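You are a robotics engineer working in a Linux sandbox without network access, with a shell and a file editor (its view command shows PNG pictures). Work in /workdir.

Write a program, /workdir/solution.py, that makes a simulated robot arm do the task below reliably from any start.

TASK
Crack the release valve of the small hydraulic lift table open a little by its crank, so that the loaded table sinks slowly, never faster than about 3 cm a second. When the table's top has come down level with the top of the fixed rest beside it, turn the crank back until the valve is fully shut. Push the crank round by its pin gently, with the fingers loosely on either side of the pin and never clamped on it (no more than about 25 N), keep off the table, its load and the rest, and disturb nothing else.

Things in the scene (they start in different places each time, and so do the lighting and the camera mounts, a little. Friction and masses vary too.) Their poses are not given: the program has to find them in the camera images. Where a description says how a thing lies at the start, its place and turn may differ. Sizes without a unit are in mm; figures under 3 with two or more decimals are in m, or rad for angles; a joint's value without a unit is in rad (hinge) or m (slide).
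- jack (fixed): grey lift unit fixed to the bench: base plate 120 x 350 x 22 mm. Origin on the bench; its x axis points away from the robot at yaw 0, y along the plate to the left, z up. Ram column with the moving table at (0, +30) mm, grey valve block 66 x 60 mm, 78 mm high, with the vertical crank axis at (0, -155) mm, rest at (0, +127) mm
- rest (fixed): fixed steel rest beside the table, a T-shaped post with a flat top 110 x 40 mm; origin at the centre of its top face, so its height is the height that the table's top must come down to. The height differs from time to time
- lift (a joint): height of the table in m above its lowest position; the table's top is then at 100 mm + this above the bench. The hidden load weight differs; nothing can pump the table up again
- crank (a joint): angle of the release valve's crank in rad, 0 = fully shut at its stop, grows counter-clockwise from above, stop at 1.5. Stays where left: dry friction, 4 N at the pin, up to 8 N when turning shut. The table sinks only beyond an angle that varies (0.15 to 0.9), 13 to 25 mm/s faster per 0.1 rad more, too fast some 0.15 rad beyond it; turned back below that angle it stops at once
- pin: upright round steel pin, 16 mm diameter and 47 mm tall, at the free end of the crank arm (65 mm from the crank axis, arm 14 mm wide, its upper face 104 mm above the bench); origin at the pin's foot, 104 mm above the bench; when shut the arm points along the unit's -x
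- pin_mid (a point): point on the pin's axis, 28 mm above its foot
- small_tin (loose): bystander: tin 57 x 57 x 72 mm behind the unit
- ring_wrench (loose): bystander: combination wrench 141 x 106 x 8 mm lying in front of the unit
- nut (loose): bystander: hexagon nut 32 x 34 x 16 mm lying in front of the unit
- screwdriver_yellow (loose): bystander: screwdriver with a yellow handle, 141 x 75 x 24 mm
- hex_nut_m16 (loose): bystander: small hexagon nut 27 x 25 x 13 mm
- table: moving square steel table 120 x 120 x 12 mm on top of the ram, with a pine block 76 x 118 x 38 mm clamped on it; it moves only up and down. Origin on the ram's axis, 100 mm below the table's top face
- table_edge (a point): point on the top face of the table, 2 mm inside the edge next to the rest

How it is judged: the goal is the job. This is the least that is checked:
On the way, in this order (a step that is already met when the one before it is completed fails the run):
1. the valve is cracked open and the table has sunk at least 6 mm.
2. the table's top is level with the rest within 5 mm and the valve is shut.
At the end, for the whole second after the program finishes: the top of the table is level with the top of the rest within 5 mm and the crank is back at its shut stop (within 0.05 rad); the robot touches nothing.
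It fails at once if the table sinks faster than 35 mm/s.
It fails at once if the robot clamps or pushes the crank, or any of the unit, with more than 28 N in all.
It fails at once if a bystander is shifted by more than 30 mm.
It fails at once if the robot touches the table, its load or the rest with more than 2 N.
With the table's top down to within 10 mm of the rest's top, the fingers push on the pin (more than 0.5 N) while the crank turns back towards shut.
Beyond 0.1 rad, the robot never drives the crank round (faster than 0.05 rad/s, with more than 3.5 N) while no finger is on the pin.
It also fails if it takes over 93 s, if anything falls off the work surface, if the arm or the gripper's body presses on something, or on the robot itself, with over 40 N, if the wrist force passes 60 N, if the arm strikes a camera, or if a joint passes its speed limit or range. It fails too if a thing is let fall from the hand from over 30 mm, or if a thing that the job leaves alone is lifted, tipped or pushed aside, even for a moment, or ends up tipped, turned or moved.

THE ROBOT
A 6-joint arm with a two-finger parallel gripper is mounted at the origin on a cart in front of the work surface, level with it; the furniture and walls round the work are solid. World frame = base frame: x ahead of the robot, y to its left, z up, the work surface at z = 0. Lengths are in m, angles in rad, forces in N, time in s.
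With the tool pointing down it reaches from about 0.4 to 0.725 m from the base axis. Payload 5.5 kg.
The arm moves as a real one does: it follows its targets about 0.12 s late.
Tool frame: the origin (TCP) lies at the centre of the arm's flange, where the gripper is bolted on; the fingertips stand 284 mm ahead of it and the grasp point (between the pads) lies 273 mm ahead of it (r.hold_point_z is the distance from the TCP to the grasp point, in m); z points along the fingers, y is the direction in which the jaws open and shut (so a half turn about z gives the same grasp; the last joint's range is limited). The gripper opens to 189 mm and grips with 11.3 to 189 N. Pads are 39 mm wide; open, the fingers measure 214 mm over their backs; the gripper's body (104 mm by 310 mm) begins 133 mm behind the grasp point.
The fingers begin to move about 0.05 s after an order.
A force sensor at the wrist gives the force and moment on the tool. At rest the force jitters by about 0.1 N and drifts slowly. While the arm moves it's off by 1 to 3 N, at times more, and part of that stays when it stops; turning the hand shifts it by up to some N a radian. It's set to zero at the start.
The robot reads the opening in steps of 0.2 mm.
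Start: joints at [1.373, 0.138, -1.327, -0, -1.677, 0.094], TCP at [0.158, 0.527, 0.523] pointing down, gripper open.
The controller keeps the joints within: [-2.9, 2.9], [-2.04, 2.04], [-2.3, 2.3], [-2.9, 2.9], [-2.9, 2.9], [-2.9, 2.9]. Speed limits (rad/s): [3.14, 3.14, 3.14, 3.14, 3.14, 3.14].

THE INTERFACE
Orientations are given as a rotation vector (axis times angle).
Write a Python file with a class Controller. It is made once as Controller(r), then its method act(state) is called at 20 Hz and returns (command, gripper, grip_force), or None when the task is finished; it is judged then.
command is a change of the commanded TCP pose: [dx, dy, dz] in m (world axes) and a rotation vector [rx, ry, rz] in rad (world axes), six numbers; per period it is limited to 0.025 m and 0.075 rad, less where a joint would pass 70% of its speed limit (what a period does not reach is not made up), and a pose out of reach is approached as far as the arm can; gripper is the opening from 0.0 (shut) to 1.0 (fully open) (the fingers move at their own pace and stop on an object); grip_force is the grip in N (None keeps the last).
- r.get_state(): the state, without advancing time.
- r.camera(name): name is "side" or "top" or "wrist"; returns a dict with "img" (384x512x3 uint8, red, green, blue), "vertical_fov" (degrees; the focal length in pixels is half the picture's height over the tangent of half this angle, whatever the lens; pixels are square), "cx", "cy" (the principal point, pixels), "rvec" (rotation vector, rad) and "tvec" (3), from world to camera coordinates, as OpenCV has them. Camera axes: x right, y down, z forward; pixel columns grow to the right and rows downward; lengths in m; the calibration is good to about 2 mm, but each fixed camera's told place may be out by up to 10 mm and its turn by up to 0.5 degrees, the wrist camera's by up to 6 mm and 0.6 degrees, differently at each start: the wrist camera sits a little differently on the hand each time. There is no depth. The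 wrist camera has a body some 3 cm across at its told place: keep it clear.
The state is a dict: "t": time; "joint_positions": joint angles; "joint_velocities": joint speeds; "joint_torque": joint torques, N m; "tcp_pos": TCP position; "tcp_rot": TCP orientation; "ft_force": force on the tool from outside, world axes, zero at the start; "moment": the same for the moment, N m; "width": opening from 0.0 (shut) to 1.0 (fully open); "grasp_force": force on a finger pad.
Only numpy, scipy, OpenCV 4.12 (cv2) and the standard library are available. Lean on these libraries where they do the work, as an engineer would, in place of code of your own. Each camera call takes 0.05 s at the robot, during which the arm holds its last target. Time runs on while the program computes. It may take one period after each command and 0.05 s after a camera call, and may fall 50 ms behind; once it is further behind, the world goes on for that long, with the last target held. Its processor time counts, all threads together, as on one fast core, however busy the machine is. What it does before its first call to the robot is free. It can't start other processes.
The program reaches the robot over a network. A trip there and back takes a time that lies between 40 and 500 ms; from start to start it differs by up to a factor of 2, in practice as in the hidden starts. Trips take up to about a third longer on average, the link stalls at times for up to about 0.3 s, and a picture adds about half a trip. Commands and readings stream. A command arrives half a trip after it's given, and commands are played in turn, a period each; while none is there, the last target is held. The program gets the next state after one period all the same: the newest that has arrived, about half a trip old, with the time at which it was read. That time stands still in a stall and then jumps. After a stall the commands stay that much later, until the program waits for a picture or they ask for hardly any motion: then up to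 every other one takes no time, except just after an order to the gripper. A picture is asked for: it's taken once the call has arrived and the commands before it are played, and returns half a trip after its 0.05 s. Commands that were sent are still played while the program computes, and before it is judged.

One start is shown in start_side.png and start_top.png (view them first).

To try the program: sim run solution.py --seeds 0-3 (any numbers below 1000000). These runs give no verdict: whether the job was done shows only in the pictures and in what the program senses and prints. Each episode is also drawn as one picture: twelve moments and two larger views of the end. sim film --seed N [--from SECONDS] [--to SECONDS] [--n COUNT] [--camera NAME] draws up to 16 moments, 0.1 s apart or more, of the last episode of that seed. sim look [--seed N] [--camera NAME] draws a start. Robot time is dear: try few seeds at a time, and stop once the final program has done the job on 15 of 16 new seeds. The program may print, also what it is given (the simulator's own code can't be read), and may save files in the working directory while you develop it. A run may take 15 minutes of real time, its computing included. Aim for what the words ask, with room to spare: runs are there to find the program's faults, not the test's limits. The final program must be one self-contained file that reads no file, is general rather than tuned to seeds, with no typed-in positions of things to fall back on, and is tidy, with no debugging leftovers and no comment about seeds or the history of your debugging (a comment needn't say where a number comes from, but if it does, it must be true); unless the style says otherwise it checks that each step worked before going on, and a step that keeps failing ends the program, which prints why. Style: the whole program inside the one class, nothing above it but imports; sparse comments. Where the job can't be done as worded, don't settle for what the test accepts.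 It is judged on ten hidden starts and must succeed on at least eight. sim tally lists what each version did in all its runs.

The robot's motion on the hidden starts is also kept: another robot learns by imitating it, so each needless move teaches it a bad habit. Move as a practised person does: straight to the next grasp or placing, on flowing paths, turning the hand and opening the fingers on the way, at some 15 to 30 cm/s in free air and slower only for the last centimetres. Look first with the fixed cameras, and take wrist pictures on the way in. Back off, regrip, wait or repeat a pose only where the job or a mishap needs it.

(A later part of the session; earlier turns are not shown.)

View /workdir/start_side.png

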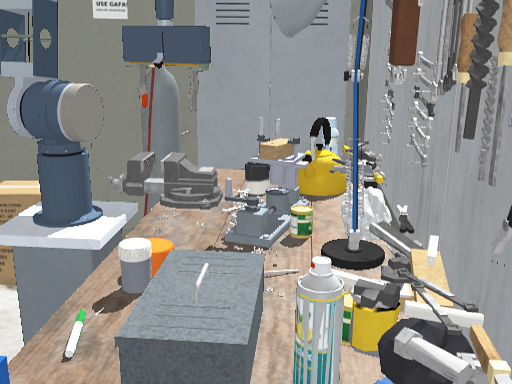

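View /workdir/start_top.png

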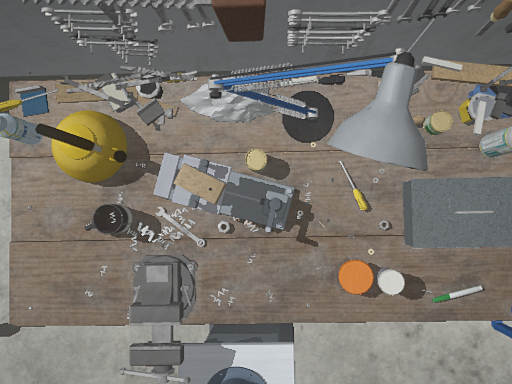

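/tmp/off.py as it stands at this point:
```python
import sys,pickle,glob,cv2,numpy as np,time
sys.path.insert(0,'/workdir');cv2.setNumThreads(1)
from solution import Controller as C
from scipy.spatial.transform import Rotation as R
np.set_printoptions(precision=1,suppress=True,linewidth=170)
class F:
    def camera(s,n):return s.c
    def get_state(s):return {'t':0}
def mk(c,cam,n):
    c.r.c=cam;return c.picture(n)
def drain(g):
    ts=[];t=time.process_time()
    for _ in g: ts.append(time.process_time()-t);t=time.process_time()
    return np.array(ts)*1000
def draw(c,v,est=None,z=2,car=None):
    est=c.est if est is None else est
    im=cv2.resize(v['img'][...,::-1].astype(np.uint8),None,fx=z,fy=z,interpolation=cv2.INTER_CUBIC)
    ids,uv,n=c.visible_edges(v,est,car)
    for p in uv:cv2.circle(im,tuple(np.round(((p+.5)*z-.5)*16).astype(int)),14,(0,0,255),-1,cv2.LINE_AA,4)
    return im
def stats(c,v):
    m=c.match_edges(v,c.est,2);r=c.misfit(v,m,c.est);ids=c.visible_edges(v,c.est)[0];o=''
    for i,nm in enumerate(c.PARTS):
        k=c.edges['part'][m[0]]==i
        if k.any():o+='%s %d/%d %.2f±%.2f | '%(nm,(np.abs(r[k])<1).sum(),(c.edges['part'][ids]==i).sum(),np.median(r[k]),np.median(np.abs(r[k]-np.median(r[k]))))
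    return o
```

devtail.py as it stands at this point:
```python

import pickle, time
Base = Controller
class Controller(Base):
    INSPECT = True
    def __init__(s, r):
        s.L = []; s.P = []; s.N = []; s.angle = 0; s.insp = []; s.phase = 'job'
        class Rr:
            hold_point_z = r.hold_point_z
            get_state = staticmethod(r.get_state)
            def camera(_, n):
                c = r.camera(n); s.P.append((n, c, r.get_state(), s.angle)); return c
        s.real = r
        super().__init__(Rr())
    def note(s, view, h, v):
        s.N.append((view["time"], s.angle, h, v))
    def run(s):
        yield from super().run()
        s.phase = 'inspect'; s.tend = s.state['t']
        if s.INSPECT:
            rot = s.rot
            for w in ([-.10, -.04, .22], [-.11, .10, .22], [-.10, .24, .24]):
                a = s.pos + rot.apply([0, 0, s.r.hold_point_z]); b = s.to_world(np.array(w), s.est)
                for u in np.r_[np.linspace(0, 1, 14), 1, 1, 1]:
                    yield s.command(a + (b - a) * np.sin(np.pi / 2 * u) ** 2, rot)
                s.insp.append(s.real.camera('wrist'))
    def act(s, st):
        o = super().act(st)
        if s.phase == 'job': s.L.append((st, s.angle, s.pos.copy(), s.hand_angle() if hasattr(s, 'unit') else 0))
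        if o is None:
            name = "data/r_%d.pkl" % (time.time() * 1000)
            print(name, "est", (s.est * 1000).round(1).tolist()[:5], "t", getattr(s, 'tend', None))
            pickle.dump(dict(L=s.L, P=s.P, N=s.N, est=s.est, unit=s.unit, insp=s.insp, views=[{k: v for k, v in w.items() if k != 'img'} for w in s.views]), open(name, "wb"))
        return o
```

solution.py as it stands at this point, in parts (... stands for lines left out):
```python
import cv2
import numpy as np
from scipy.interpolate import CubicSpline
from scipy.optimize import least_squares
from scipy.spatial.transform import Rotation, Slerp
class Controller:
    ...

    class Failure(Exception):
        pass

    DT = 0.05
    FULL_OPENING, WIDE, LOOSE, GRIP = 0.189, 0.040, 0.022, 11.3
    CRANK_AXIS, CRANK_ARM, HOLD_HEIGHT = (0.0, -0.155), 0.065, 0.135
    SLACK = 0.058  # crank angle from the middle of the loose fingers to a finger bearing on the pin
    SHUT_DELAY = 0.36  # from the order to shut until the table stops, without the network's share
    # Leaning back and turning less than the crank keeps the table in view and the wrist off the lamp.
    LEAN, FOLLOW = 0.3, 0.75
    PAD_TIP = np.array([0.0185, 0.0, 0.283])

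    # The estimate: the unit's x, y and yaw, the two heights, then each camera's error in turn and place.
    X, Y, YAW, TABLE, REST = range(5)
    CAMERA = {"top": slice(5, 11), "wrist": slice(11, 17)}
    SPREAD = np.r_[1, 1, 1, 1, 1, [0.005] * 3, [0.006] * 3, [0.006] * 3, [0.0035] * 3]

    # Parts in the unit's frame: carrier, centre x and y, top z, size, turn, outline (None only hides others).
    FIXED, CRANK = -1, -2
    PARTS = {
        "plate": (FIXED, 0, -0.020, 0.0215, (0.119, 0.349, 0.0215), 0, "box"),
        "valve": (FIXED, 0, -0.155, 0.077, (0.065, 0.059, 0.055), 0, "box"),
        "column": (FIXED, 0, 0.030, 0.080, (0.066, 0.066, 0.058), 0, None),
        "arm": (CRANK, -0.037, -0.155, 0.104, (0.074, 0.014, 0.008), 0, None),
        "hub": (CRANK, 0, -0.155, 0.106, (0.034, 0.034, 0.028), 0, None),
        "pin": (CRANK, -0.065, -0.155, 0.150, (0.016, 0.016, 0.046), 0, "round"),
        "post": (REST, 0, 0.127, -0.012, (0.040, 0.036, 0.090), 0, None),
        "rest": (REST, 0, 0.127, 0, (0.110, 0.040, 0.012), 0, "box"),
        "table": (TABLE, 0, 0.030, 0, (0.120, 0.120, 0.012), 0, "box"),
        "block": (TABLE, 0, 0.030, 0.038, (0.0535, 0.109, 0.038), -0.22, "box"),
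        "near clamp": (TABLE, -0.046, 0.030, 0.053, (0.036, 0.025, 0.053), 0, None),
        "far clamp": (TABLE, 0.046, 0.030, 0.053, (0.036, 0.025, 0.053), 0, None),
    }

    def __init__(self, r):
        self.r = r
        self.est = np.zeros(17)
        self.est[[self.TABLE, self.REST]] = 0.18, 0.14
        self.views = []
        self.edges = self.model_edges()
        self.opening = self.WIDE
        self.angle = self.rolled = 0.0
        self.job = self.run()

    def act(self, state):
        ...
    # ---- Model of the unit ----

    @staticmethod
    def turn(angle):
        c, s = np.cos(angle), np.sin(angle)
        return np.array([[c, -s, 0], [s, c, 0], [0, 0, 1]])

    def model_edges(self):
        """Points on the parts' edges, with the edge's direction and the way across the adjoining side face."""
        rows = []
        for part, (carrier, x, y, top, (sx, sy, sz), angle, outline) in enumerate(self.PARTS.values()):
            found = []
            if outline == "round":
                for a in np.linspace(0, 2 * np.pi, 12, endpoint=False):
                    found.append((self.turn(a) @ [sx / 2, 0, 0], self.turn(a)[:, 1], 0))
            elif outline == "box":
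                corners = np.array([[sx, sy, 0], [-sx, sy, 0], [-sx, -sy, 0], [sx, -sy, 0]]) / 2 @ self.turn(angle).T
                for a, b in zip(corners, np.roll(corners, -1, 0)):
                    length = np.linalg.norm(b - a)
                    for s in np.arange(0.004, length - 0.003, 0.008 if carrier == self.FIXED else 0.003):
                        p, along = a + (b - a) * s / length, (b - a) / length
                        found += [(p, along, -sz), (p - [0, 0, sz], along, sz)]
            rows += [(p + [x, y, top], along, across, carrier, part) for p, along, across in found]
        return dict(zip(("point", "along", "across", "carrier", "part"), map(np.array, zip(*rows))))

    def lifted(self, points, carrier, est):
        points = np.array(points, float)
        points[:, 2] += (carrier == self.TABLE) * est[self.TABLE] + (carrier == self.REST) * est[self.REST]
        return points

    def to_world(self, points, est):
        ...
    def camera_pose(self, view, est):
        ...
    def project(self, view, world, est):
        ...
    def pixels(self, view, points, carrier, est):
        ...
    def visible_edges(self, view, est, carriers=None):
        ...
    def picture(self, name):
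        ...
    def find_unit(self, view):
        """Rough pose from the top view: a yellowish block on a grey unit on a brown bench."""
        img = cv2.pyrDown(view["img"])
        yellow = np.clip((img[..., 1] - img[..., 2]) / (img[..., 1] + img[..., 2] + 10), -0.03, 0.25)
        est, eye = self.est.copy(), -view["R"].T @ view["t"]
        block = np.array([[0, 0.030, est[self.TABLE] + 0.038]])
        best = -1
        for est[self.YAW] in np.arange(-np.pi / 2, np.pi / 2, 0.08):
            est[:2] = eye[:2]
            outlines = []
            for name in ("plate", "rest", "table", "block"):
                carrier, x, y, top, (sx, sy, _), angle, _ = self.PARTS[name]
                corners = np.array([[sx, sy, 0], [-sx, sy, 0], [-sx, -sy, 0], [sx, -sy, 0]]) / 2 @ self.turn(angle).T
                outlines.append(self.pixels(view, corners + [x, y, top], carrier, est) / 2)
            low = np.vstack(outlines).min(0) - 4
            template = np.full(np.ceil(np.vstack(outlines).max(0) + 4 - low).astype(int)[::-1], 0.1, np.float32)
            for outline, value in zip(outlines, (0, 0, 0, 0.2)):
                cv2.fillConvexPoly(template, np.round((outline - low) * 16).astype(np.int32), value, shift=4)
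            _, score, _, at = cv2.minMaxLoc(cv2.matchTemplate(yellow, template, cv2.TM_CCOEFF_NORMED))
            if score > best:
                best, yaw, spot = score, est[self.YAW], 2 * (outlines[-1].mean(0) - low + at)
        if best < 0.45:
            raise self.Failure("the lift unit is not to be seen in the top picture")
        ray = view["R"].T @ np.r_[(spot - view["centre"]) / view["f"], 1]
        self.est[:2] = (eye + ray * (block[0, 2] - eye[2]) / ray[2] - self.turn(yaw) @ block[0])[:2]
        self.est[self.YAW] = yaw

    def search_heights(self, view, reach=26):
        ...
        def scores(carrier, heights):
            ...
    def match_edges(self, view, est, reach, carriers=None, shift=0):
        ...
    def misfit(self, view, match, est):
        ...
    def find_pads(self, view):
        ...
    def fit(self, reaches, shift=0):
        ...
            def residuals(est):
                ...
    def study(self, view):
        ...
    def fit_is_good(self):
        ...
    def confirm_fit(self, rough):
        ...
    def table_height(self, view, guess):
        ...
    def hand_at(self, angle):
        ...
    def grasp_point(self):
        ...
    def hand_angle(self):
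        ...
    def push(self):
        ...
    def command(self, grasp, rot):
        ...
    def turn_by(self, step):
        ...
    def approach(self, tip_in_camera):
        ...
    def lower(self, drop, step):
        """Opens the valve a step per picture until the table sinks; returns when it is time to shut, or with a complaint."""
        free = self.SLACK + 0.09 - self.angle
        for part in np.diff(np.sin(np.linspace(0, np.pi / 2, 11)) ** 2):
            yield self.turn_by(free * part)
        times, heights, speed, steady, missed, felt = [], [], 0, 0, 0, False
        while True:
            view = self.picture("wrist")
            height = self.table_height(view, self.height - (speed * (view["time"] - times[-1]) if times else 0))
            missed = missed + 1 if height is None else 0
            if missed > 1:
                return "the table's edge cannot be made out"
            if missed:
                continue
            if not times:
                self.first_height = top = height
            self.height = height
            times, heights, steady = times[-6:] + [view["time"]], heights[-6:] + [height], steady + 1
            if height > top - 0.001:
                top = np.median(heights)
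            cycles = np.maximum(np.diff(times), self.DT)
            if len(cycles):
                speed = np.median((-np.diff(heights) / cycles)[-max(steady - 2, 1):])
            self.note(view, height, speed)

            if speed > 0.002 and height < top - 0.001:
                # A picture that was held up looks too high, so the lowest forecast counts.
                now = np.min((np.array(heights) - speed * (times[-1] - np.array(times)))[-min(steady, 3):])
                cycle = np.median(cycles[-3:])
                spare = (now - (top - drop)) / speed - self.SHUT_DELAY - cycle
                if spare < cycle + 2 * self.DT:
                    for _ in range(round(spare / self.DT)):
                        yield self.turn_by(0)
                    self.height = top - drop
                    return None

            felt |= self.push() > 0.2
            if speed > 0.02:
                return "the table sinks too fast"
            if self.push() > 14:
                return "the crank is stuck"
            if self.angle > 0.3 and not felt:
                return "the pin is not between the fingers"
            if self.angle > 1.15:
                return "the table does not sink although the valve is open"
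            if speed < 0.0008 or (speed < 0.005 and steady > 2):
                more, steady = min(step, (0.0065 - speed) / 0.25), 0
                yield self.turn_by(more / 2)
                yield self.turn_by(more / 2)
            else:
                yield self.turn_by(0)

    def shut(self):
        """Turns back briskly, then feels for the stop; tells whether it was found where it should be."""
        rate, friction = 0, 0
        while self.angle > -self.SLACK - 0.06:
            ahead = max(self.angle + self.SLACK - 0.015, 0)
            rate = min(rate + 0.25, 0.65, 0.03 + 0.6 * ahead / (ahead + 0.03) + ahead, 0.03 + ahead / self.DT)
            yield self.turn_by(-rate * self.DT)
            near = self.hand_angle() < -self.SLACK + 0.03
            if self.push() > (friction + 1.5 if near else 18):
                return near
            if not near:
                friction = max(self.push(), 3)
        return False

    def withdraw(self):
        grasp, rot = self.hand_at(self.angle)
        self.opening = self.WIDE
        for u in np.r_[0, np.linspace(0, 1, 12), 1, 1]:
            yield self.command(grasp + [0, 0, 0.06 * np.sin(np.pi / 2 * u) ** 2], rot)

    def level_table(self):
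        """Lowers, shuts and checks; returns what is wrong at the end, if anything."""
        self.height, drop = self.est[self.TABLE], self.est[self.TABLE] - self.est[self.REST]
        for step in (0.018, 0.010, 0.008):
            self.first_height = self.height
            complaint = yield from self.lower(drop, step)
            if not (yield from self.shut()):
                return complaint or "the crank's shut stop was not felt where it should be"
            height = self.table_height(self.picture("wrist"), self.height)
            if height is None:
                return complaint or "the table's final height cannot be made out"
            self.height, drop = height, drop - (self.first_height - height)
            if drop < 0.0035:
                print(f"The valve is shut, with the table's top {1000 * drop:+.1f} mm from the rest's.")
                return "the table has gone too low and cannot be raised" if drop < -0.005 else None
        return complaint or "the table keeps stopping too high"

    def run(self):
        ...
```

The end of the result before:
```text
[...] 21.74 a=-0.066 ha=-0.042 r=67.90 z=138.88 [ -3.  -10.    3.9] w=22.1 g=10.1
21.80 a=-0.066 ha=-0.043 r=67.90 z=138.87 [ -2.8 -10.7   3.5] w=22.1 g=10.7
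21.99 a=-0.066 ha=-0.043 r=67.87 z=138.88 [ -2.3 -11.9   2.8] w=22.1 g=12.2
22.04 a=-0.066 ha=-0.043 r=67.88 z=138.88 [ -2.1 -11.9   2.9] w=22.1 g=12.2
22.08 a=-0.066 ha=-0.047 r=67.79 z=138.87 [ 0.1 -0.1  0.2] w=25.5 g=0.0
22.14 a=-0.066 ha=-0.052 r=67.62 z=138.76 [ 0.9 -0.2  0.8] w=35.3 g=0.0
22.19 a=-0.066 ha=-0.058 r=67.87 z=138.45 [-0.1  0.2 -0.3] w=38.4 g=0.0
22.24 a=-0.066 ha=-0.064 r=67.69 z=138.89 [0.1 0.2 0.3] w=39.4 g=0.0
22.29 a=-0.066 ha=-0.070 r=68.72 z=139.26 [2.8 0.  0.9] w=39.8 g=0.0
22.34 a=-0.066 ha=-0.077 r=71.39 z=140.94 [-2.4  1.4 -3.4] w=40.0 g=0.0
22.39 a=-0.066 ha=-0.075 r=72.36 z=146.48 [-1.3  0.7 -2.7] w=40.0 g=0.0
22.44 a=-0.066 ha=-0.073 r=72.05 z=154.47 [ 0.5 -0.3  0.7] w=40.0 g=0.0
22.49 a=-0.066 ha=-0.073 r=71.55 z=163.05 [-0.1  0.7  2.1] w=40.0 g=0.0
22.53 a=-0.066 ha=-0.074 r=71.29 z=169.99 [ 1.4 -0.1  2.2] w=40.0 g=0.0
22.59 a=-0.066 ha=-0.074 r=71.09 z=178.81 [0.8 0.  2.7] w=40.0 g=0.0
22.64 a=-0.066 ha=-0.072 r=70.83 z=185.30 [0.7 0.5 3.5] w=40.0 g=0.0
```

```bash
cd /workdir; cat > /tmp/j.py <<'E'
from off import *
from scipy.optimize import least_squares
np.set_printoptions(precision=1,suppress=True,linewidth=170)
def fk(q):
    r=R.identity();p=np.zeros(3)
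    for i,(a_,o_,s) in enumerate(zip('zyyzyz',[[0,0,0],[0,0,.2933],[0,0,.3725],[0,.0124,.4993],[0,0,0],[0,-.0638,0]],[1,1,-1,1,-1,1])):
        p=p+r.apply(o_);r=r*R.from_euler(a_,s*q[i])
    return p+r.apply([0,0,.1921]),r*R.from_euler('z',np.pi)
for f in sys.argv[1:]:
    d=pickle.load(open(glob.glob('data/r_*%s*'%f)[0],'rb'));L=d['L'];N=d['N'];print(f)
    for i,(st,a,pos,ha) in enumerate(L):
        if (st['t']>N[-1][0] and i%2==0) or (a>0 and (i%14==0 or (st['t']<N[3][0] and i%2==0))):
            q_=R.from_euler('ZYX',[d['unit'][2]+.75*a,-.3,np.pi]);qa=st['joint_positions']
            q=least_squares(lambda q:np.r_[fk(q)[0]-pos,(fk(q)[1]*q_.inv()).as_rotvec()],qa).x
            print('%.2f a=%.3f'%(st['t'],a),(qa-q)*1000,st['joint_velocities']*1000,qa*1000)
E
python3 /tmp/j.py 016694 018434
```

```text
016694
4.77 a=0.004 [  0.1  -2.2   9.3  -1.3 -10.7   1.9] [ -0.5  13.2 -74.4  -0.3  83.   18.8] [   -1.2  -444.1 -2116.9   -92.8 -1181.1   314.1]
4.87 a=0.031 [ 12.8   0.9   3.1 -11.4  -4.5  38.7] [  0.    8.6 -46.1  -0.4  51.7   0.4] [   -1.2  -442.9 -2123.2   -92.8 -1174.1   315.4]
4.97 a=0.074 [ 32.2   3.1  -0.  -26.4  -2.7  90.8] [ -57.7    0.1   -7.7   63.5   16.7 -226.4] [   -2.7  -442.7 -2125.5   -90.9 -1171.1   309.6]
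5.07 a=0.117 [ 42.2   3.9  -1.9 -33.4  -2.  114.1] [-161.5   -0.    -1.7  132.7   13.5 -461.2] [  -13.9  -442.7 -2125.7   -80.9 -1169.9   274.7]
5.17 a=0.144 [ 36.4   3.7  -3.4 -28.6  -1.   96.9] [-207.3   -0.4   -0.9  169.7   14.1 -571.9] [  -33.   -442.7 -2125.7   -65.5 -1168.8   221.3]
5.27 a=0.157 [ 22.9   3.4  -4.3 -17.7  -0.2  60.1] [-172.5    0.3    0.6  139.6    2.8 -469.3] [  -52.8  -442.7 -2125.8   -49.5 -1168.    167.5]
5.48 a=0.175 [ 14.6   1.7  -5.6 -11.2   0.   38.5] [-27.2 -13.1   0.3  21.    0.3 -72.6] [  -70.   -443.8 -2125.8   -35.9 -1167.8   121.6]
5.70 a=0.193 [ 14.   -0.9  -7.1 -11.1   0.2  37.8] [-27.3  -3.7   2.8  21.7  -2.2 -67.1] [  -79.6  -445.6 -2125.8   -28.6 -1167.9    96.6]
5.92 a=0.211 [ 13.6  -2.1  -4.  -11.    0.4  37.3] [-24.3  -1.1  14.8  18.4  -0.2 -61.5] [  -89.   -445.7 -2121.    -21.3 -1167.9    71.8]
6.14 a=0.229 [ 13.5  -3.4  -2.9 -11.1   0.8  37.5] [-25.4  -0.1   6.9  19.8   0.6 -64.2] [  -98.1  -445.7 -2118.1   -14.1 -1167.9    47.6]
7.66 a=0.355 [ 13.3  -5.   -3.9 -10.8   1.1  37. ] [-23.8   6.8   6.2  19.8  -3.3 -64.3] [ -161.   -431.9 -2102.2    36.4 -1172.5  -122.4]
9.36 a=0.481 [12.1 -7.  -5.3 -9.7  1.9 35.1] [-16.5   7.3   6.5  14.8  -2.7 -47.3] [ -222.3  -408.2 -2079.6    85.5 -1181.1  -290.7]
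10.95 a=0.607 [11.3 -8.9 -6.8 -8.9  2.8 34.4] [-21.7  13.4  12.2  17.4  -6.4 -59.8] [ -278.9  -375.5 -2050.5   130.4 -1193.7  -451.8]
12.46 a=0.733 [  9.8 -10.3  -7.9  -7.6   3.5  32.6] [-18.5  15.8  13.1  15.1  -7.2 -57.6] [ -330.   -334.7 -2015.3   170.6 -1209.9  -606.2]
14.57 a=0.760 [-0.5 -0.5  0.5  0.5 -0.5 -0.4] [-0.5  0.4 -0.6 -0.1  0.  -0.5] [ -350.1  -315.1 -1998.4   186.4 -1217.9  -670.7]
17.01 a=0.760 [-0.5 -0.5  0.5  0.5 -0.5 -0.5] [ 0.2  0.5 -0.4 -0.4 -0.3  0.5] [ -350.1  -315.1 -1998.4   186.3 -1217.9  -670.7]
17.68 a=0.760 [-0.5 -0.5  0.5  0.5 -0.5 -0.4] [ 0.7  0.1 -0.5  0.3  0.1  0.5] [ -350.1  -315.1 -1998.5   186.3 -1218.   -670.7]
17.77 a=0.748 [ -4.8   4.2   4.6   3.9  -2.3 -14.9] [-0.1  0.5  0.3  0.2 -0.2  0.4] [ -350.1  -315.1 -1998.4   186.3 -1217.9  -670.7]
17.88 a=0.690 [-25.7  25.2  22.5  20.6 -10.4 -82.4] [ 0.   0.5 -0.3  0.5  0.8 -0.3] [ -350.1  -315.1 -1998.4   186.3 -1217.9  -670.7]
17.98 a=0.625 [ -47.4   44.    41.3   40.5  -18.5 -140.3] [ 114.3 -117.2  -32.8  -37.6    1.6  442.9] [ -346.3  -318.6 -1998.7   186.  -1217.8  -650.1]
18.07 a=0.560 [ -59.    48.7   48.5   50.5  -21.4 -167.2] [ 214.3 -205.4 -165.5 -176.9   75.8  696.2] [ -330.6  -334.4 -2009.2   174.3 -1213.4  -596. ]
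18.18 a=0.495 [ -62.    44.2   45.3   51.8  -18.3 -169.3] [ 255.5 -210.6 -181.4 -217.6   88.   784.9] [ -304.7  -357.3 -2028.4   152.6 -1204.   -515. ]
18.27 a=0.430 [ -67.9   41.7   43.6   56.   -16.6 -180.7] [ 277.6 -197.1 -170.1 -221.5   69.5  814.5] [ -280.2  -376.1 -2044.6   132.7 -1197.1  -441.6]
18.38 a=0.365 [ -68.5   35.2   38.8   56.2  -13.9 -177.6] [ 295.  -175.5 -152.8 -237.5   57.1  838.8] [ -249.2  -396.3 -2062.1   107.7 -1190.3  -352.1]
18.48 a=0.300 [ -70.7   29.8   35.1   57.7  -11.6 -180.5] [ 309.8 -152.  -137.  -247.8   47.   856.9] [ -218.9  -412.7 -2076.7    83.5 -1185.1  -267.3]
18.57 a=0.235 [ -72.4   24.1   31.2   58.8   -9.3 -182.5] [ 320.2 -125.8 -118.  -256.4   35.3  870.1] [ -187.5  -426.6 -2089.4    58.3 -1181.   -181. ]
18.68 a=0.170 [ -73.3   18.1   27.1   59.2   -6.9 -183.7] [ 327.8  -97.6  -98.6 -261.1   22.7  879. ] [ -155.1  -437.8 -2100.3    32.4 -1178.    -93.5]
18.77 a=0.105 [ -73.5   11.8   22.9   59.    -4.5 -184. ] [ 331.3  -69.7  -80.4 -263.8   12.6  885.6] [ -122.   -446.1 -2109.3     6.1 -1176.3    -5.2]
18.88 a=0.041 [ -72.3    5.5   18.5   57.6   -2.2 -181.5] [ 332.4  -38.   -57.8 -262.8   -0.2  886.1] [  -88.8  -451.5 -2116.2   -20.3 -1175.6    83.3]
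18.98 a=-0.010 [ -64.7    0.2   14.1   51.2   -0.2 -162.4] [ 326.9   -6.5  -40.6 -259.8   -2.6  879.9] [  -55.7  -453.7 -2121.1   -46.5 -1175.7   171.8]
19.07 a=-0.041 [ -50.7   -2.6   10.6   39.9    0.9 -125.2] [ 294.1    0.8  -27.4 -225.1  -16.3  793.2] [  -26.9  -453.8 -2124.1   -69.2 -1176.2   249.5]
19.18 a=-0.046 [-25.5  -2.9   8.7  21.   -0.3 -57.6] [ 206.3   11.3   -3.3 -158.4  -14.4  558.5] [    0.7  -453.6 -2125.9   -90.  -1177.7   324. ]
19.27 a=-0.047 [-11.9  -1.6   8.6   9.2  -1.7 -20.2] [ 78.9  15.5  -2.5 -84.1 -10.  228.3] [   15.1  -452.1 -2126.   -102.3 -1179.1   363.3]
19.49 a=-0.047 [-6.5  0.   6.4  3.3  0.3 -2.5] [ 7.5 -1.9  5.4 17.   6.9 17.7] [   20.5  -450.9 -2126.   -108.1 -1179.7   380.7]
19.59 a=-0.047 [ -4.9   2.5 -10.3   2.6  19.6   0.6] [14.8 -1.9  4.6 -1.5  4.5  9.4] [   22.   -450.9 -2125.9  -107.9 -1179.5   381.5]
19.69 a=-0.047 [ -3.3   5.4 -39.4   1.3  49.7   4.6] [ 15.7   0.1  -1.7   1.4 -91.2   0.2] [   23.6  -450.9 -2125.9  -108.  -1181.3   381.9]
19.79 a=-0.047 [ -2.    6.7 -64.4   0.1  63.9   8.5] [  10.6  -14.7  197.4   -0.8 -265.2    0.4] [   25.   -451.  -2118.2  -108.  -1201.    381.8]
19.89 a=-0.047 [ -1.1   4.  -62.4  -0.8  59.7   8.4] [   6.1  -26.8  319.    -0.1 -319.9  -37.4] [   25.9  -453.7 -2090.5  -108.  -1230.7   378.9]
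19.99 a=-0.047 [ -0.7   1.9 -40.6  -1.   37.3   5.9] [   2.    -9.1  297.3   -0.9 -296.4  -34.9] [   26.3  -455.5 -2058.9  -108.  -1262.5   375.3]
20.09 a=-0.047 [ -0.5   1.1 -15.   -1.   12.8   2.5] [   2.5   -7.4  196.6   -0.1 -178.1  -25.2] [   26.5  -456.3 -2033.3  -107.9 -1287.1   372. ]
018434
4.67 a=0.014 [ 5.2 -3.9  4.  -5.7 -6.2 18.6] [  0.2  12.5 -62.4   3.   73.7  -1.6] [ -191.7  -356.9 -2041.6    39.9 -1158.3  -135.5]
4.77 a=0.051 [ 22.   -8.2  -6.2 -19.5   1.8  65.6] [  0.8  11.1 -17.   15.9  24.1 -52.4] [ -191.8  -355.8 -2046.     40.4 -1153.1  -136.8]
4.87 a=0.097 [ 38.2 -14.2 -14.5 -31.6   6.5 108. ] [ -95.5   31.6    0.3   88.5    0.1 -300.5] [ -196.2  -353.9 -2046.3    45.5 -1152.3  -153.8]
4.97 a=0.134 [ 40.6 -16.7 -21.7 -33.1  10.1 114. ] [-176.6   61.1   -0.2  149.6    0.8 -510.8] [ -210.2  -349.2 -2046.3    57.7 -1152.3  -195.3]
5.06 a=0.148 [ 29.5 -13.1 -21.8 -23.5  11.1  82.2] [-191.6   75.6   64.3  162.1  -26.  -549.9] [ -227.5  -342.7 -2043.5    72.4 -1152.8  -245.2]
5.30 a=0.166 [  9.5  -5.  -12.3  -7.2   5.6  26.5] [-25.4  11.5  40.8  19.  -26.5 -66.8] [ -255.3  -330.7 -2030.3    95.2 -1160.3  -323.9]
5.54 a=0.184 [ 8.8 -5.3 -6.4 -6.9  3.  25.4] [-22.4  10.2  23.1  14.8 -11.1 -50. ] [ -263.7  -326.8 -2020.4   101.9 -1164.9  -347.7]
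5.78 a=0.202 [ 8.5 -5.5 -4.8 -6.9  2.4 25.7] [-23.1  11.8  14.8  16.   -7.  -56.6] [ -271.7  -322.7 -2014.7   108.2 -1167.7  -370.1]
6.28 a=0.238 [ 8.  -5.8 -4.4 -6.5  2.2 25. ] [-19.4  12.3  11.3  15.   -5.8 -49.3] [ -287.2  -313.9 -2005.8   120.9 -1172.4  -415.9]
8.03 a=0.364 [ 7.3 -7.  -5.4 -5.8  2.7 24.2] [-20.8  16.3  14.8  13.8  -7.2 -52.8] [ -337.2  -278.6 -1973.    161.6 -1190.1  -569.6]
9.73 a=0.490 [ 6.1 -7.8 -6.1 -4.7  3.1 22.3] [-15.4  15.2  15.1  10.8  -7.4 -44.6] [ -381.8  -236.2 -1934.2   197.3 -1211.2  -716.2]
11.50 a=0.616 [ 5.  -8.5 -6.8 -3.6  3.5 20.9] [-13.2  18.8  16.1   9.1  -7.9 -42. ] [ -419.6  -188.7 -1890.5   227.1 -1235.1  -853.6]
13.21 a=0.742 [ 3.7 -8.7 -7.2 -2.6  3.7 18.9] [ -7.4  14.4  12.3   5.6  -4.8 -31.1] [ -450.9  -136.9 -1842.1   251.3 -1261.6  -982.5]
14.90 a=0.868 [ 2.8 -9.3 -8.  -1.9  4.  18.1] [ -7.   20.6  19.6   5.7  -9.6 -36.3] [ -475.1   -83.  -1790.3   270.  -1289.7 -1101.4]
17.29 a=0.886 [-0.5 -0.3  0.6  0.7 -0.7 -0.4] [-0.7  0.3  1.3 -0.  -0.2 -0. ] [ -481.2   -66.2 -1773.9   274.7 -1298.6 -1136.2]
19.25 a=0.886 [-0.5 -0.4  0.7  0.7 -0.7 -0.4] [ 0.1 -0.4 -0.4 -0.9 -0.5  0.2] [ -481.3   -66.2 -1773.9   274.7 -1298.7 -1136.2]
19.35 a=0.886 [-0.5 -0.4  0.6  0.7 -0.7 -0.4] [-0.1  0.2  1.1  1.  -1.   0.3] [ -481.2   -66.2 -1773.9   274.7 -1298.7 -1136.2]
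19.45 a=0.886 [-0.5 -0.4  0.7  0.7 -0.7 -0.4] [-0.   0.4 -0.2 -0.1 -0.6 -0.3] [ -481.2   -66.2 -1773.9   274.7 -1298.7 -1136.2]
19.55 a=0.849 [ -6.   16.3  16.9   5.3  -9.3 -33.9] [ 0.6  0.5  0.7  0.4  0.6 -0. ] [ -481.2   -66.1 -1773.9   274.7 -1298.7 -1136.2]
19.65 a=0.784 [-17.1  44.8  44.5  14.2 -23.9 -93.5] [-0.4 -0.9 -1.1  0.2  0.3 53.6] [ -481.3   -66.2 -1773.9   274.7 -1298.7 -1135.9]
19.75 a=0.719 [ -28.    62.4   64.8   24.3  -34.  -127.4] [  57.6 -204.9 -167.8    0.4  112.3  436.7] [ -479.4   -76.7 -1780.3   274.7 -1294.7 -1107.6]
19.84 a=0.654 [ -34.8   67.4   70.3   31.9  -35.9 -144.7] [ 103.  -269.6 -253.   -88.1  135.1  569.2] [ -471.6   -99.2 -1800.6   270.6 -1283.1 -1060.4]
19.95 a=0.589 [ -38.6   64.2   66.8   34.2  -32.8 -146.8] [ 129.4 -276.4 -263.  -113.9  159.7  623.6] [ -459.   -129.1 -1828.8   259.8 -1267.1  -995.4]
20.04 a=0.524 [ -44.3   64.9   66.7   38.1  -32.2 -157.8] [ 147.5 -272.8 -255.2 -122.4  132.2  649.8] [ -446.2  -154.3 -1852.6   249.1 -1254.2  -937. ]
20.15 a=0.459 [ -47.4   60.4   62.    40.1  -29.8 -158. ] [ 168.5 -265.  -244.4 -139.   125.8  677.1] [ -429.1  -183.5 -1879.8   234.9 -1240.1  -865.2]
20.24 a=0.394 [ -53.3   59.9   61.2   44.5  -29.3 -169.3] [ 186.2 -256.2 -234.8 -153.6  119.1  701.4] [ -412.8  -207.5 -1901.8   221.5 -1228.8  -802. ]
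20.35 a=0.329 [ -56.    54.6   56.3   46.3  -26.7 -168.9] [ 207.1 -244.2 -220.9 -169.1  111.5  727.1] [ -391.6  -234.7 -1926.6   204.1 -1216.2  -724.8]
20.45 a=0.264 [ -60.    51.    53.1   49.3  -24.9 -174. ] [ 225.6 -231.1 -209.1 -184.3  103.2  752.4] [ -370.   -258.5 -1948.1   186.4 -1205.5  -650.8]
20.55 a=0.199 [ -63.8   47.    49.8   52.3  -23.1 -178.9] [ 243.8 -215.6 -194.  -199.1   95.6  775.8] [ -346.5  -280.8 -1968.2   167.2 -1195.6  -574.4]
20.64 a=0.134 [ -69.4   44.    47.6   56.7  -21.7 -190. ] [ 258.7 -198.9 -180.7 -211.5   85.2  796.1] [ -323.5  -299.8 -1985.4   148.3 -1187.4  -502.4]
20.75 a=0.069 [ -70.1   37.3   42.3   57.4  -18.8 -187.3] [ 275.8 -176.5 -162.9 -226.9   75.3  818.1] [ -294.5  -320.1 -2003.9   124.6 -1178.7  -415. ]
20.85 a=0.010 [ -69.2   30.8   37.1   56.7  -16.1 -181.4] [ 289.2 -154.9 -145.  -236.4   63.5  836.6] [ -266.3  -336.7 -2019.4   101.4 -1171.8  -332.3]
20.95 a=-0.031 [ -59.7   22.5   29.9   49.   -12.7 -152.7] [ 291.4 -127.8 -122.9 -239.    48.9  826.3] [ -237.   -350.9 -2032.9    77.4 -1166.1  -248.6]
21.05 a=-0.045 [-38.8  13.2  21.   31.8  -9.1 -93.7] [ 250.9  -88.3  -90.2 -204.4   35.1  698. ] [ -209.5  -361.8 -2043.7    55.  -1161.8  -171.5]
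21.15 a=-0.048 [-19.3   6.8  14.3  15.9  -6.6 -40. ] [ 158.1  -46.   -49.3 -128.9   16.7  433.2] [ -188.6  -368.5 -2050.8    37.9 -1159.2  -113.8]
21.25 a=-0.051 [-10.9   4.4  11.6   9.1  -5.7 -17.2] [ 50.9 -13.  -14.9 -41.9   4.9 141.4] [ -178.8  -371.3 -2053.9    29.9 -1158.1   -86.9]
21.35 a=-0.054 [ -9.2   3.9  11.1   7.6  -5.4 -12.1] [ 19.1  -4.8  -5.  -17.5   1.9  60.9] [ -175.7  -372.1 -2054.8    27.2 -1157.8   -77.9]
21.45 a=-0.057 [ -9.1   3.9  11.    7.3  -5.4 -11.2] [ 14.5  -2.7  -3.  -12.1   1.8  44.3] [ -174.1  -372.5 -2055.3    25.7 -1157.6   -72.9]
21.54 a=-0.060 [ -9.2   3.9  11.    7.4  -5.3 -11.3] [ 14.8  -2.9  -3.  -11.7   0.3  41.2] [ -172.8  -372.8 -2055.6    24.6 -1157.4   -69. ]
21.64 a=-0.063 [ -9.2   3.9  11.    7.4  -5.3 -11.3] [ 14.7  -3.9  -4.2 -11.4   1.   40.5] [ -171.3  -373.1 -2056.     23.4 -1157.3   -65. ]
21.74 a=-0.066 [ -9.3   3.9  11.    7.1  -5.2 -11.3] [ 14.1  -2.2  -2.8 -13.7   1.7  40.1] [ -169.9  -373.5 -2056.4    21.9 -1157.    -60.9]
21.99 a=-0.066 [-6.5  3.2 10.1  4.  -4.7 -2.7] [ 3.1 -0.2 -0.6 -3.8  1.  10.9] [ -167.1  -374.1 -2057.3    18.8 -1156.6   -52.4]
22.08 a=-0.066 [-6.   4.9  1.7  4.1  5.5 -2.4] [12.9 -2.   0.5 -1.9  7.7  5.3] [ -166.6  -374.1 -2057.4    18.8 -1156.4   -51.9]
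22.19 a=-0.066 [ -4.4   8.  -22.7   4.3  33.2  -2.1] [ 16.2 -14.4 -13.3   0.1  -0.    7. ] [ -165.   -374.8 -2058.8    18.9 -1155.4   -51.2]
22.29 a=-0.066 [ -2.8   8.8 -53.9   4.5  64.7  -2. ] [  14.9  -34.4    5.9    1.  -141.7    6.3] [ -163.5  -377.4 -2058.9    18.9 -1158.4   -50.6]
22.39 a=-0.066 [ -1.6   6.5 -69.9   3.7  71.   -1.8] [   9.6  -44.   252.9  -25.6 -301.8    6.4] [ -162.2  -381.2 -2045.1    17.9 -1183.3   -49.9]
22.49 a=-0.066 [ -0.9   2.7 -58.3   2.4  57.6  -1.5] [   3.5  -32.9  311.    -2.4 -324.6    5.3] [ -161.6  -385.2 -2015.4    16.5 -1215.2   -49.3]
22.59 a=-0.066 [ -0.7   0.5 -31.    2.1  29.2  -1.1] [   2.1  -13.8  270.2   -6.  -274.1    6. ] [ -161.3  -387.4 -1985.7    16.3 -1246.    -48.8]
```

```bash
cd /workdir; cat > /tmp/cal.py <<'E'
from off import *
from scipy.optimize import least_squares
np.set_printoptions(precision=2,suppress=True,linewidth=190)
c=C(F());E=c.edges;names=list(c.PARTS);runs=[]
for f in sorted(glob.glob('data/r_*')):
    d=pickle.load(open(f,'rb'))
    if not d.get('insp'):continue
    P=[p for p in d['P'] if p[0]=='wrist'];V=[]
    for k,cam in [(0,P[1][1]),(0,P[2][1]),(0,P[4][1]),(1,P[-1][1])]+[(1,p) for p in d['insp']]:
        v=mk(c,cam,'wrist');v['k']=k;v['pads']=None;V.append(v)
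    for v,w in zip(V[:2],d['views'][1:]):v['pads'],v['tip']=w['pads'],w['tip']
    e=d['est'];runs.append((V,np.r_[e[:5],e[4],e[11:]],e))
parts=[names.index(n) for n in('plate','valve','pin','rest','table','block')]
pi=np.array([parts.index(p) for p in E['part']]);out=np.cross(E['along'],[0,0,1]);isx=np.abs(out[:,0])>.7;bot=E['across']>0
def est(x,k):return np.r_[x[:3],x[5] if k else x[3],x[4],np.zeros(6),x[6:]]
ctr=np.array([[c.PARTS[names[p]][1],c.PARTS[names[p]][2],0] for p in E['part']])
def pts(g,ids,crease):
    G=g[:-1].reshape(6,7)[pi[ids]]*1e-3
    p=E['point'][ids]+out[ids]*(np.where(isx[ids],G[:,0],G[:,1])+crease*G[:,4])[:,None]
    p[:,2]+=np.where(bot[ids],G[:,3],G[:,2]);p[:,:2]+=G[:,5:7]
    p+=np.cross([0,0,g[-1]*.01],E['point'][ids]-ctr[ids])*(pi[ids]==5)[:,None]
    return p
sig=np.tile([1,1,1,2,1,.02,.02],(6,1));sig[5,5:]=1;sig[0,6]=1;sig[3:5,2]=.02;sig[2]=[.5,.5,.5,1,1,.02,.02];sig=np.r_[sig.ravel(),1]
X=np.r_[np.concatenate([r[1] for r in runs]),np.zeros(43)];n=len(runs)
for it in range(3):
    for i,(V,_,_) in enumerate(runs):
        for v in V:
            e=est(X[12*i:12*i+12],v['k']);v['m']=c.match_edges(v,e,(5,3,2.5)[it]);ids=v['m'][0]
            Rm,t=c.camera_pose(v,e);eye=(-Rm.T@t-[e[0],e[1],0])@c.turn(e[2]);ray=eye-c.lifted(E['point'][ids],E['carrier'][ids],e)
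            v['cr']=((out[ids]*ray).sum(1)>0)&~bot[ids]
    def res(X):
        g=X[12*n:];o=[g/sig*.5]
        for i,(V,_,_) in enumerate(runs):
            x=X[12*i:12*i+12];o.append(x[6:]/c.SPREAD[11:]*.5)
            for v in V:
                e=est(x,v['k']);ids,uv,nr=v['m'];m=((c.pixels(v,pts(g,ids,v['cr']),E['carrier'][ids],e)-uv)*nr).sum(1);v['r']=m;o.append(m)
                if v['pads'] is not None:o.append(c.project(v,v['tip'],e)[0]-v['pads'])
        return np.concatenate(o)
    o=least_squares(res,X,loss='cauchy',f_scale=.4,x_scale='jac',max_nfev=10);X=o.x;print(np.median(np.abs(o.fun)))
print('out_x out_y ztop zbot crease dx dy')
for p,g in zip(parts,X[12*n:-1].reshape(6,7)):print(names[p],g)
print('blockturn',X[-1]*.01)
for i,(V,_,e) in enumerate(runs):
    x=X[12*i:12*i+12];print(x*1000,'drop %.2f (online %.2f) final %.2f'%((x[3]-x[4])*1000,(e[3]-e[4])*1000,(x[5]-x[4])*1000),'dxy',(x[:2]-e[:2])*1000,c.project(V[0],V[0]['tip'],est(x,0))[0]-V[0]['pads'])
pickle.dump(X,open('/tmp/X.pkl','wb'))
E
OMP_NUM_THREADS=1 python3 /tmp/cal.py
```

```text
0.18475299109033547
0.17071728106774103
0.16658077804953206
out_x out_y ztop zbot crease dx dy
plate [-0.46 -0.68  0.1   0.    0.05  0.22 -0.05]
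valve [ 0.5   0.25 -1.24  1.65 -1.1   0.31  0.  ]
pin [-2.11 -2.07  2.19 -0.    0.09  0.   -0.  ]
rest [-0.7  -0.59 -0.    1.28  0.12 -0.   -0.01]
table [-0.41 -0.31  0.13  2.83 -0.21  0.    0.01]
block [ 0.37  0.11  0.8   2.58 -0.15 -0.15  0.02]
blockturn 0.010251353332978955
[560.42  33.57  78.56 177.1  139.52 136.32  -5.23   0.6  -10.03  -4.31   1.12   0.09] drop 37.58 (online 39.85) final -3.20 dxy [-1.5  -0.31] [ 0.24 -2.19]
[ 574.17   38.66 -294.86  179.9   134.59  131.65   -3.89   -5.16  -11.49    2.47    2.48   -0.49] drop 45.31 (online 48.17) final -2.94 dxy [-1.93 -0.32] [-0.54 -1.91]
[560.35  21.27 -68.19 177.87 132.04 129.57  -4.98  -2.18  -8.16   0.52  -0.92  -1.81] drop 45.83 (online 47.89) final -2.47 dxy [-1.36 -0.4 ] [-0.04 -1.64]
[ 549.18   39.59 -264.63  176.13  126.    123.51   -1.5     6.22   -1.03   -0.81    4.89    2.45] drop 50.13 (online 51.87) final -2.49 dxy [-0.05  0.08] [-0.94  0.56]
```

```bash
cd /workdir; python3 - <<'E'
s=open('solution.py').read()
def rep(a,b):
    global s
    assert a in s,a
    s=s.replace(a,b)
a=s.index("    # Parts in the unit's");b=s.index("    def __init__")
s=s[:a]+'''    # Boxes in the unit's frame, sized as their chamfered edges look: carrier, centre x and y, top z, size, turn,
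    # and whether the edges are sought (the others only hide things).
    FIXED = -1
    PARTS = {
        "plate": (FIXED, 0, -0.020, 0.0215, (0.118, 0.3477, 0.0215), 0, True),
        "valve": (FIXED, 0, -0.155, 0.076, (0.0655, 0.059, 0.052), 0, True),
        "column": (FIXED, 0, 0.030, 0.080, (0.066, 0.066, 0.058), 0, False),
        "arm": (FIXED, -0.037, -0.155, 0.104, (0.074, 0.014, 0.008), 0, False),
        "hub": (FIXED, 0, -0.155, 0.106, (0.034, 0.034, 0.028), 0, False),
        "pin": (FIXED, -0.065, -0.155, 0.151, (0.016, 0.016, 0.047), 0, False),
        "post": (REST, 0, 0.127, -0.012, (0.040, 0.036, 0.090), 0, False),
        "rest": (REST, 0, 0.127, 0, (0.1086, 0.0388, 0.0107), 0, True),
        "table": (TABLE, 0, 0.030, 0, (0.1192, 0.1193, 0.0093), 0, True),
        "block": (TABLE, 0, 0.030, 0.0387, (0.0542, 0.1092, 0.0362), -0.21, True),
        "near clamp": (TABLE, -0.046, 0.030, 0.053, (0.036, 0.025, 0.053), 0, False),
        "far clamp": (TABLE, 0.046, 0.030, 0.053, (0.036, 0.025, 0.053), 0, False),
    }

'''+s[b:]
a=s.index("    def model_edges");b=s.index("    def lifted")
s=s[:a]+'''    def top_corners(self, name):
        _, x, y, top, (sx, sy, _), angle, _ = self.PARTS[name]
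        return np.array([[sx, sy, 0], [-sx, sy, 0], [-sx, -sy, 0], [sx, -sy, 0]]) / 2 @ self.turn(angle).T + [x, y, top]

    def model_edges(self):
        """Points on the level edges, with the edge's direction and the way up or down across the side face."""
        rows = []
        for part, (name, (carrier, *_, size, _, sought)) in enumerate(self.PARTS.items()):
            if not sought:
                continue
            corners = self.top_corners(name)
            for a, b in zip(corners, np.roll(corners, -1, 0)):
                length = np.linalg.norm(b - a)
                along = (b - a) / length
                for s in np.arange(0.004, length - 0.003, 0.006 if carrier == self.FIXED else 0.003):
                    rows.append((a + s * along, along, -size[2], carrier, part))
                    rows.append((a + s * along - [0, 0, size[2]], along, size[2], carrier, part))
        return dict(zip(("point", "along", "across", "carrier", "part"), map(np.array, zip(*rows))))

'''+s[b:]
rep('''            outlines = []
            for name in ("plate", "rest", "table", "block"):
                carrier, x, y, top, (sx, sy, _), angle, _ = self.PARTS[name]
                corners = np.array([[sx, sy, 0], [-sx, sy, 0], [-sx, -sy, 0], [sx, -sy, 0]]) / 2 @ self.turn(angle).T
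                outlines.append(self.pixels(view, corners + [x, y, top], carrier, est) / 2)
''','''            outlines = [self.pixels(view, self.top_corners(name), self.PARTS[name][0], est) / 2
                        for name in ("plate", "rest", "table", "block")]
''')
rep("PAD_TIP = np.array([0.0185, 0.0, 0.283])","PAD_TIP = np.array([0.0165, 0.0, 0.282])")
rep("SLACK = 0.058 ","SLACK = 0.046 ")
rep("SHUT_DELAY = 0.36","SHUT_DELAY = 0.46")
a=s.index("    def shut(self");b=s.index("    def withdraw")
s=s[:a]+'''    def shut(self):
        """Turns back briskly, then feels for the stop; tells whether it was found where it should be."""
        rate, friction, read_at = 0, 3, None
        while self.angle > -self.SLACK - 0.08:
            ahead = max(self.angle + self.SLACK - 0.028, 0)
            rate = min(rate + 0.25, 0.65, 0.04 + np.sqrt(3 * ahead), 0.04 + 0.5 * ahead / self.DT)
            blind = ahead < 0.002 and self.state["t"] == read_at
            read_at = self.state["t"]
            yield self.turn_by(0 if blind else -rate * self.DT)
            near = self.hand_angle() < -self.SLACK + 0.03
            if self.push() > (friction + 1.5 if near else 16):
                return near
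            if not near:
                friction = max(self.push(), 3)
        return False

'''+s[b:]
rep('''        self.opening = self.WIDE
        for u in np.r_[0, np.linspace(0, 1, 12), 1, 1]:''','''        for u in np.r_[np.linspace(0, 1, 12)[1:], 1, 1]:''')
rep('''            if not (yield from self.shut()):
''','''            is_shut = yield from self.shut()
            self.opening = self.WIDE
            yield self.turn_by(0)
            if not is_shut:
''')
rep('''        free = self.SLACK + 0.09 - self.angle
''','''        free = self.SLACK + 0.10 - self.angle
''')
rep('''        for part in np.diff(np.sin(np.linspace(0, np.pi / 2, 11)) ** 2):
            yield self.turn_by(free * part)
''','''        for part in np.diff(np.sin(np.linspace(0, np.pi / 2, 11)) ** 2):
            if self.angle > -0.01:
                self.opening = self.LOOSE
            yield self.turn_by(free * part)
''')
open('solution.py','w').write(s)
E
sed -i "s/        if s.INSPECT:/        s.side = s.real.camera('side')\n        if s.INSPECT:/; s/insp=s.insp,/insp=s.insp, side=getattr(s,'side',None),/" devtail.py
cat solution.py devtail.py > dev.py; sim run dev.py --seeds 20-23; python3 /tmp/sm.py 4
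```

```text
seed 20: ran (24.3 s, 0.27 s of it while the program computed)
  peaks (forces smoothed over 0.04 s; joint_speed as a share of its limit): {'wrist_N': 10.55, 'joint_speed': 0.3}
  printed:
    The valve is shut, with the table's top +0.9 mm from the rest's.
    data/r_1799219381205.pkl est [542.4, 28.2, -91.8, 174.6, 124.3] t 19.9
seed 21: ran (24.03 s, 0.38 s of it while the program computed)
  peaks (forces smoothed over 0.04 s; joint_speed as a share of its limit): {'wrist_N': 13.44, 'joint_speed': 0.28}
  printed:
    The valve is shut, with the table's top +1.5 mm from the rest's.
    data/r_1799219377406.pkl est [593.3, 50.8, -264.6, 179.1, 131.2] t 19.4833
seed 22: ran (24.83 s, 0.5 s of it while the program computed)
  peaks (forces smoothed over 0.04 s; joint_speed as a share of its limit): {'wrist_N': 12.26, 'joint_speed': 0.27}
  printed:
    The valve is shut, with the table's top +1.4 mm from the rest's.
    data/r_1799219389097.pkl est [580.0, 60.8, -38.7, 188.9, 140.3] t 20.3
seed 23: ran (27.95 s, 0.42 s of it while the program computed)
  peaks (forces smoothed over 0.04 s; joint_speed as a share of its limit): {'wrist_N': 13.38, 'joint_speed': 0.28}
  printed:
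    The valve is shut, with the table's top +1.9 mm from the rest's.
    data/r_1799219397350.pkl est [576.7, 64.6, -257.2, 188.1, 127.9] t 23.5333
seed 20 drawn, picture: /workdir/pics/film_16_20.png
seed 21 drawn, picture: /workdir/pics/film_16_21.png
seed 22 drawn, picture: /workdir/pics/film_16_22.png
seed 23 drawn, picture: /workdir/pics/film_16_23.png
4 run
data/r_1799219377406.pkl [ 593.25   50.8  -264.6   179.1   131.2 ] unit-est [0. 0. 0.]
    plate 12/13 0.13±0.13 | valve 15/15 -0.63±0.24 | rest 42/45 0.01±0.10 | table 100/105 -0.03±0.13 | block 100/102 -0.06±0.07 |  [257.25 204.  ]
    plate 81/81 -0.17±0.18 | valve 40/46 0.08±0.39 | rest 56/56 0.10±0.20 | table 94/98 -0.07±0.15 | block 109/109 -0.03±0.22 |  [256.75 204.  ]
    open contact 0.045..0.066 stop -0.045 end -0.058 fric 8.1 gmax 10.7 Fmax 14.7 | amax 0.74 v 9.4 vmax 9.5 h0 +0.19 drift -0.48 jump 0.04 cyc 0.17 maxcyc 0.31  T 5.1 16.6 19.4
    INSPECT table-rest +1.39  rest -0.87
data/r_1799219381205.pkl [542.43  28.24 -91.81 174.57 124.33] unit-est [0. 0. 0.]
    plate 35/37 0.23±0.43 | valve 33/38 -0.05±0.44 | rest 77/79 -0.04±0.18 | table 32/32 0.23±0.07 | block 115/115 -0.06±0.10 |  [255.5 208. ]
    plate 75/82 -0.01±0.03 | valve 40/46 0.19±0.45 | rest 50/56 -0.01±0.19 | table 95/96 -0.06±0.08 | block 108/108 -0.02±0.11 |  [255.5 208.5]
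    open contact 0.038..0.055 stop -0.053 end -0.065 fric 7.9 gmax 10.4 Fmax 14.4 | amax 0.72 v 10.2 vmax 10.3 h0 +0.31 drift -0.05 jump 0.05 cyc 0.17 maxcyc 0.28  T 5.2 16.2 19.9
    INSPECT table-rest +1.15  rest -1.05
data/r_1799219389097.pkl [580.02  60.76 -38.65 188.93 140.3 ] unit-est [0. 0. 0.]
    plate 15/15 0.03±0.08 | valve 14/14 -0.22±0.29 | rest 45/45 -0.00±0.05 | table 101/105 -0.04±0.09 | block 102/102 -0.17±0.07 |  [257.25 206.5 ]
    plate 81/81 -0.20±0.15 | valve 42/46 -0.07±0.40 | rest 56/56 0.06±0.11 | table 95/96 -0.10±0.19 | block 107/107 -0.07±0.13 |  [257. 207.]
    open contact 0.006..0.136 stop -0.043 end -0.055 fric 7.3 gmax 10.1 Fmax 10.3 | amax 0.67 v 9.1 vmax 9.2 h0 -0.24 drift -0.43 jump 0.05 cyc 0.19 maxcyc 0.40  T 5.3 17.2 20.2
    INSPECT table-rest +1.23  rest -0.36
data/r_1799219397350.pkl [ 576.75   64.6  -257.16  188.07  127.89] unit-est [-0. -0. -0.]
    plate 12/15 0.28±0.33 | valve 7/13 -0.69±0.79 | rest 45/45 -0.07±0.14 | table 104/104 0.03±0.18 | block 99/99 -0.14±0.10 |  [256.25 209.5 ]
    plate 74/81 -0.05±0.22 | valve 37/46 -0.11±0.58 | rest 56/56 0.13±0.14 | table 94/95 -0.08±0.22 | block 108/109 -0.13±0.14 |  [256.75 210.  ]
    open contact 0.039..0.059 stop -0.053 end -0.067 fric 8.1 gmax 10.9 Fmax 18.9 | amax 0.87 v 9.7 vmax 9.8 h0 -0.57 drift -0.48 jump 0.12 cyc 0.18 maxcyc 0.46  T 5.2 20.2 23.5
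    INSPECT table-rest +1.19  rest -2.81
```

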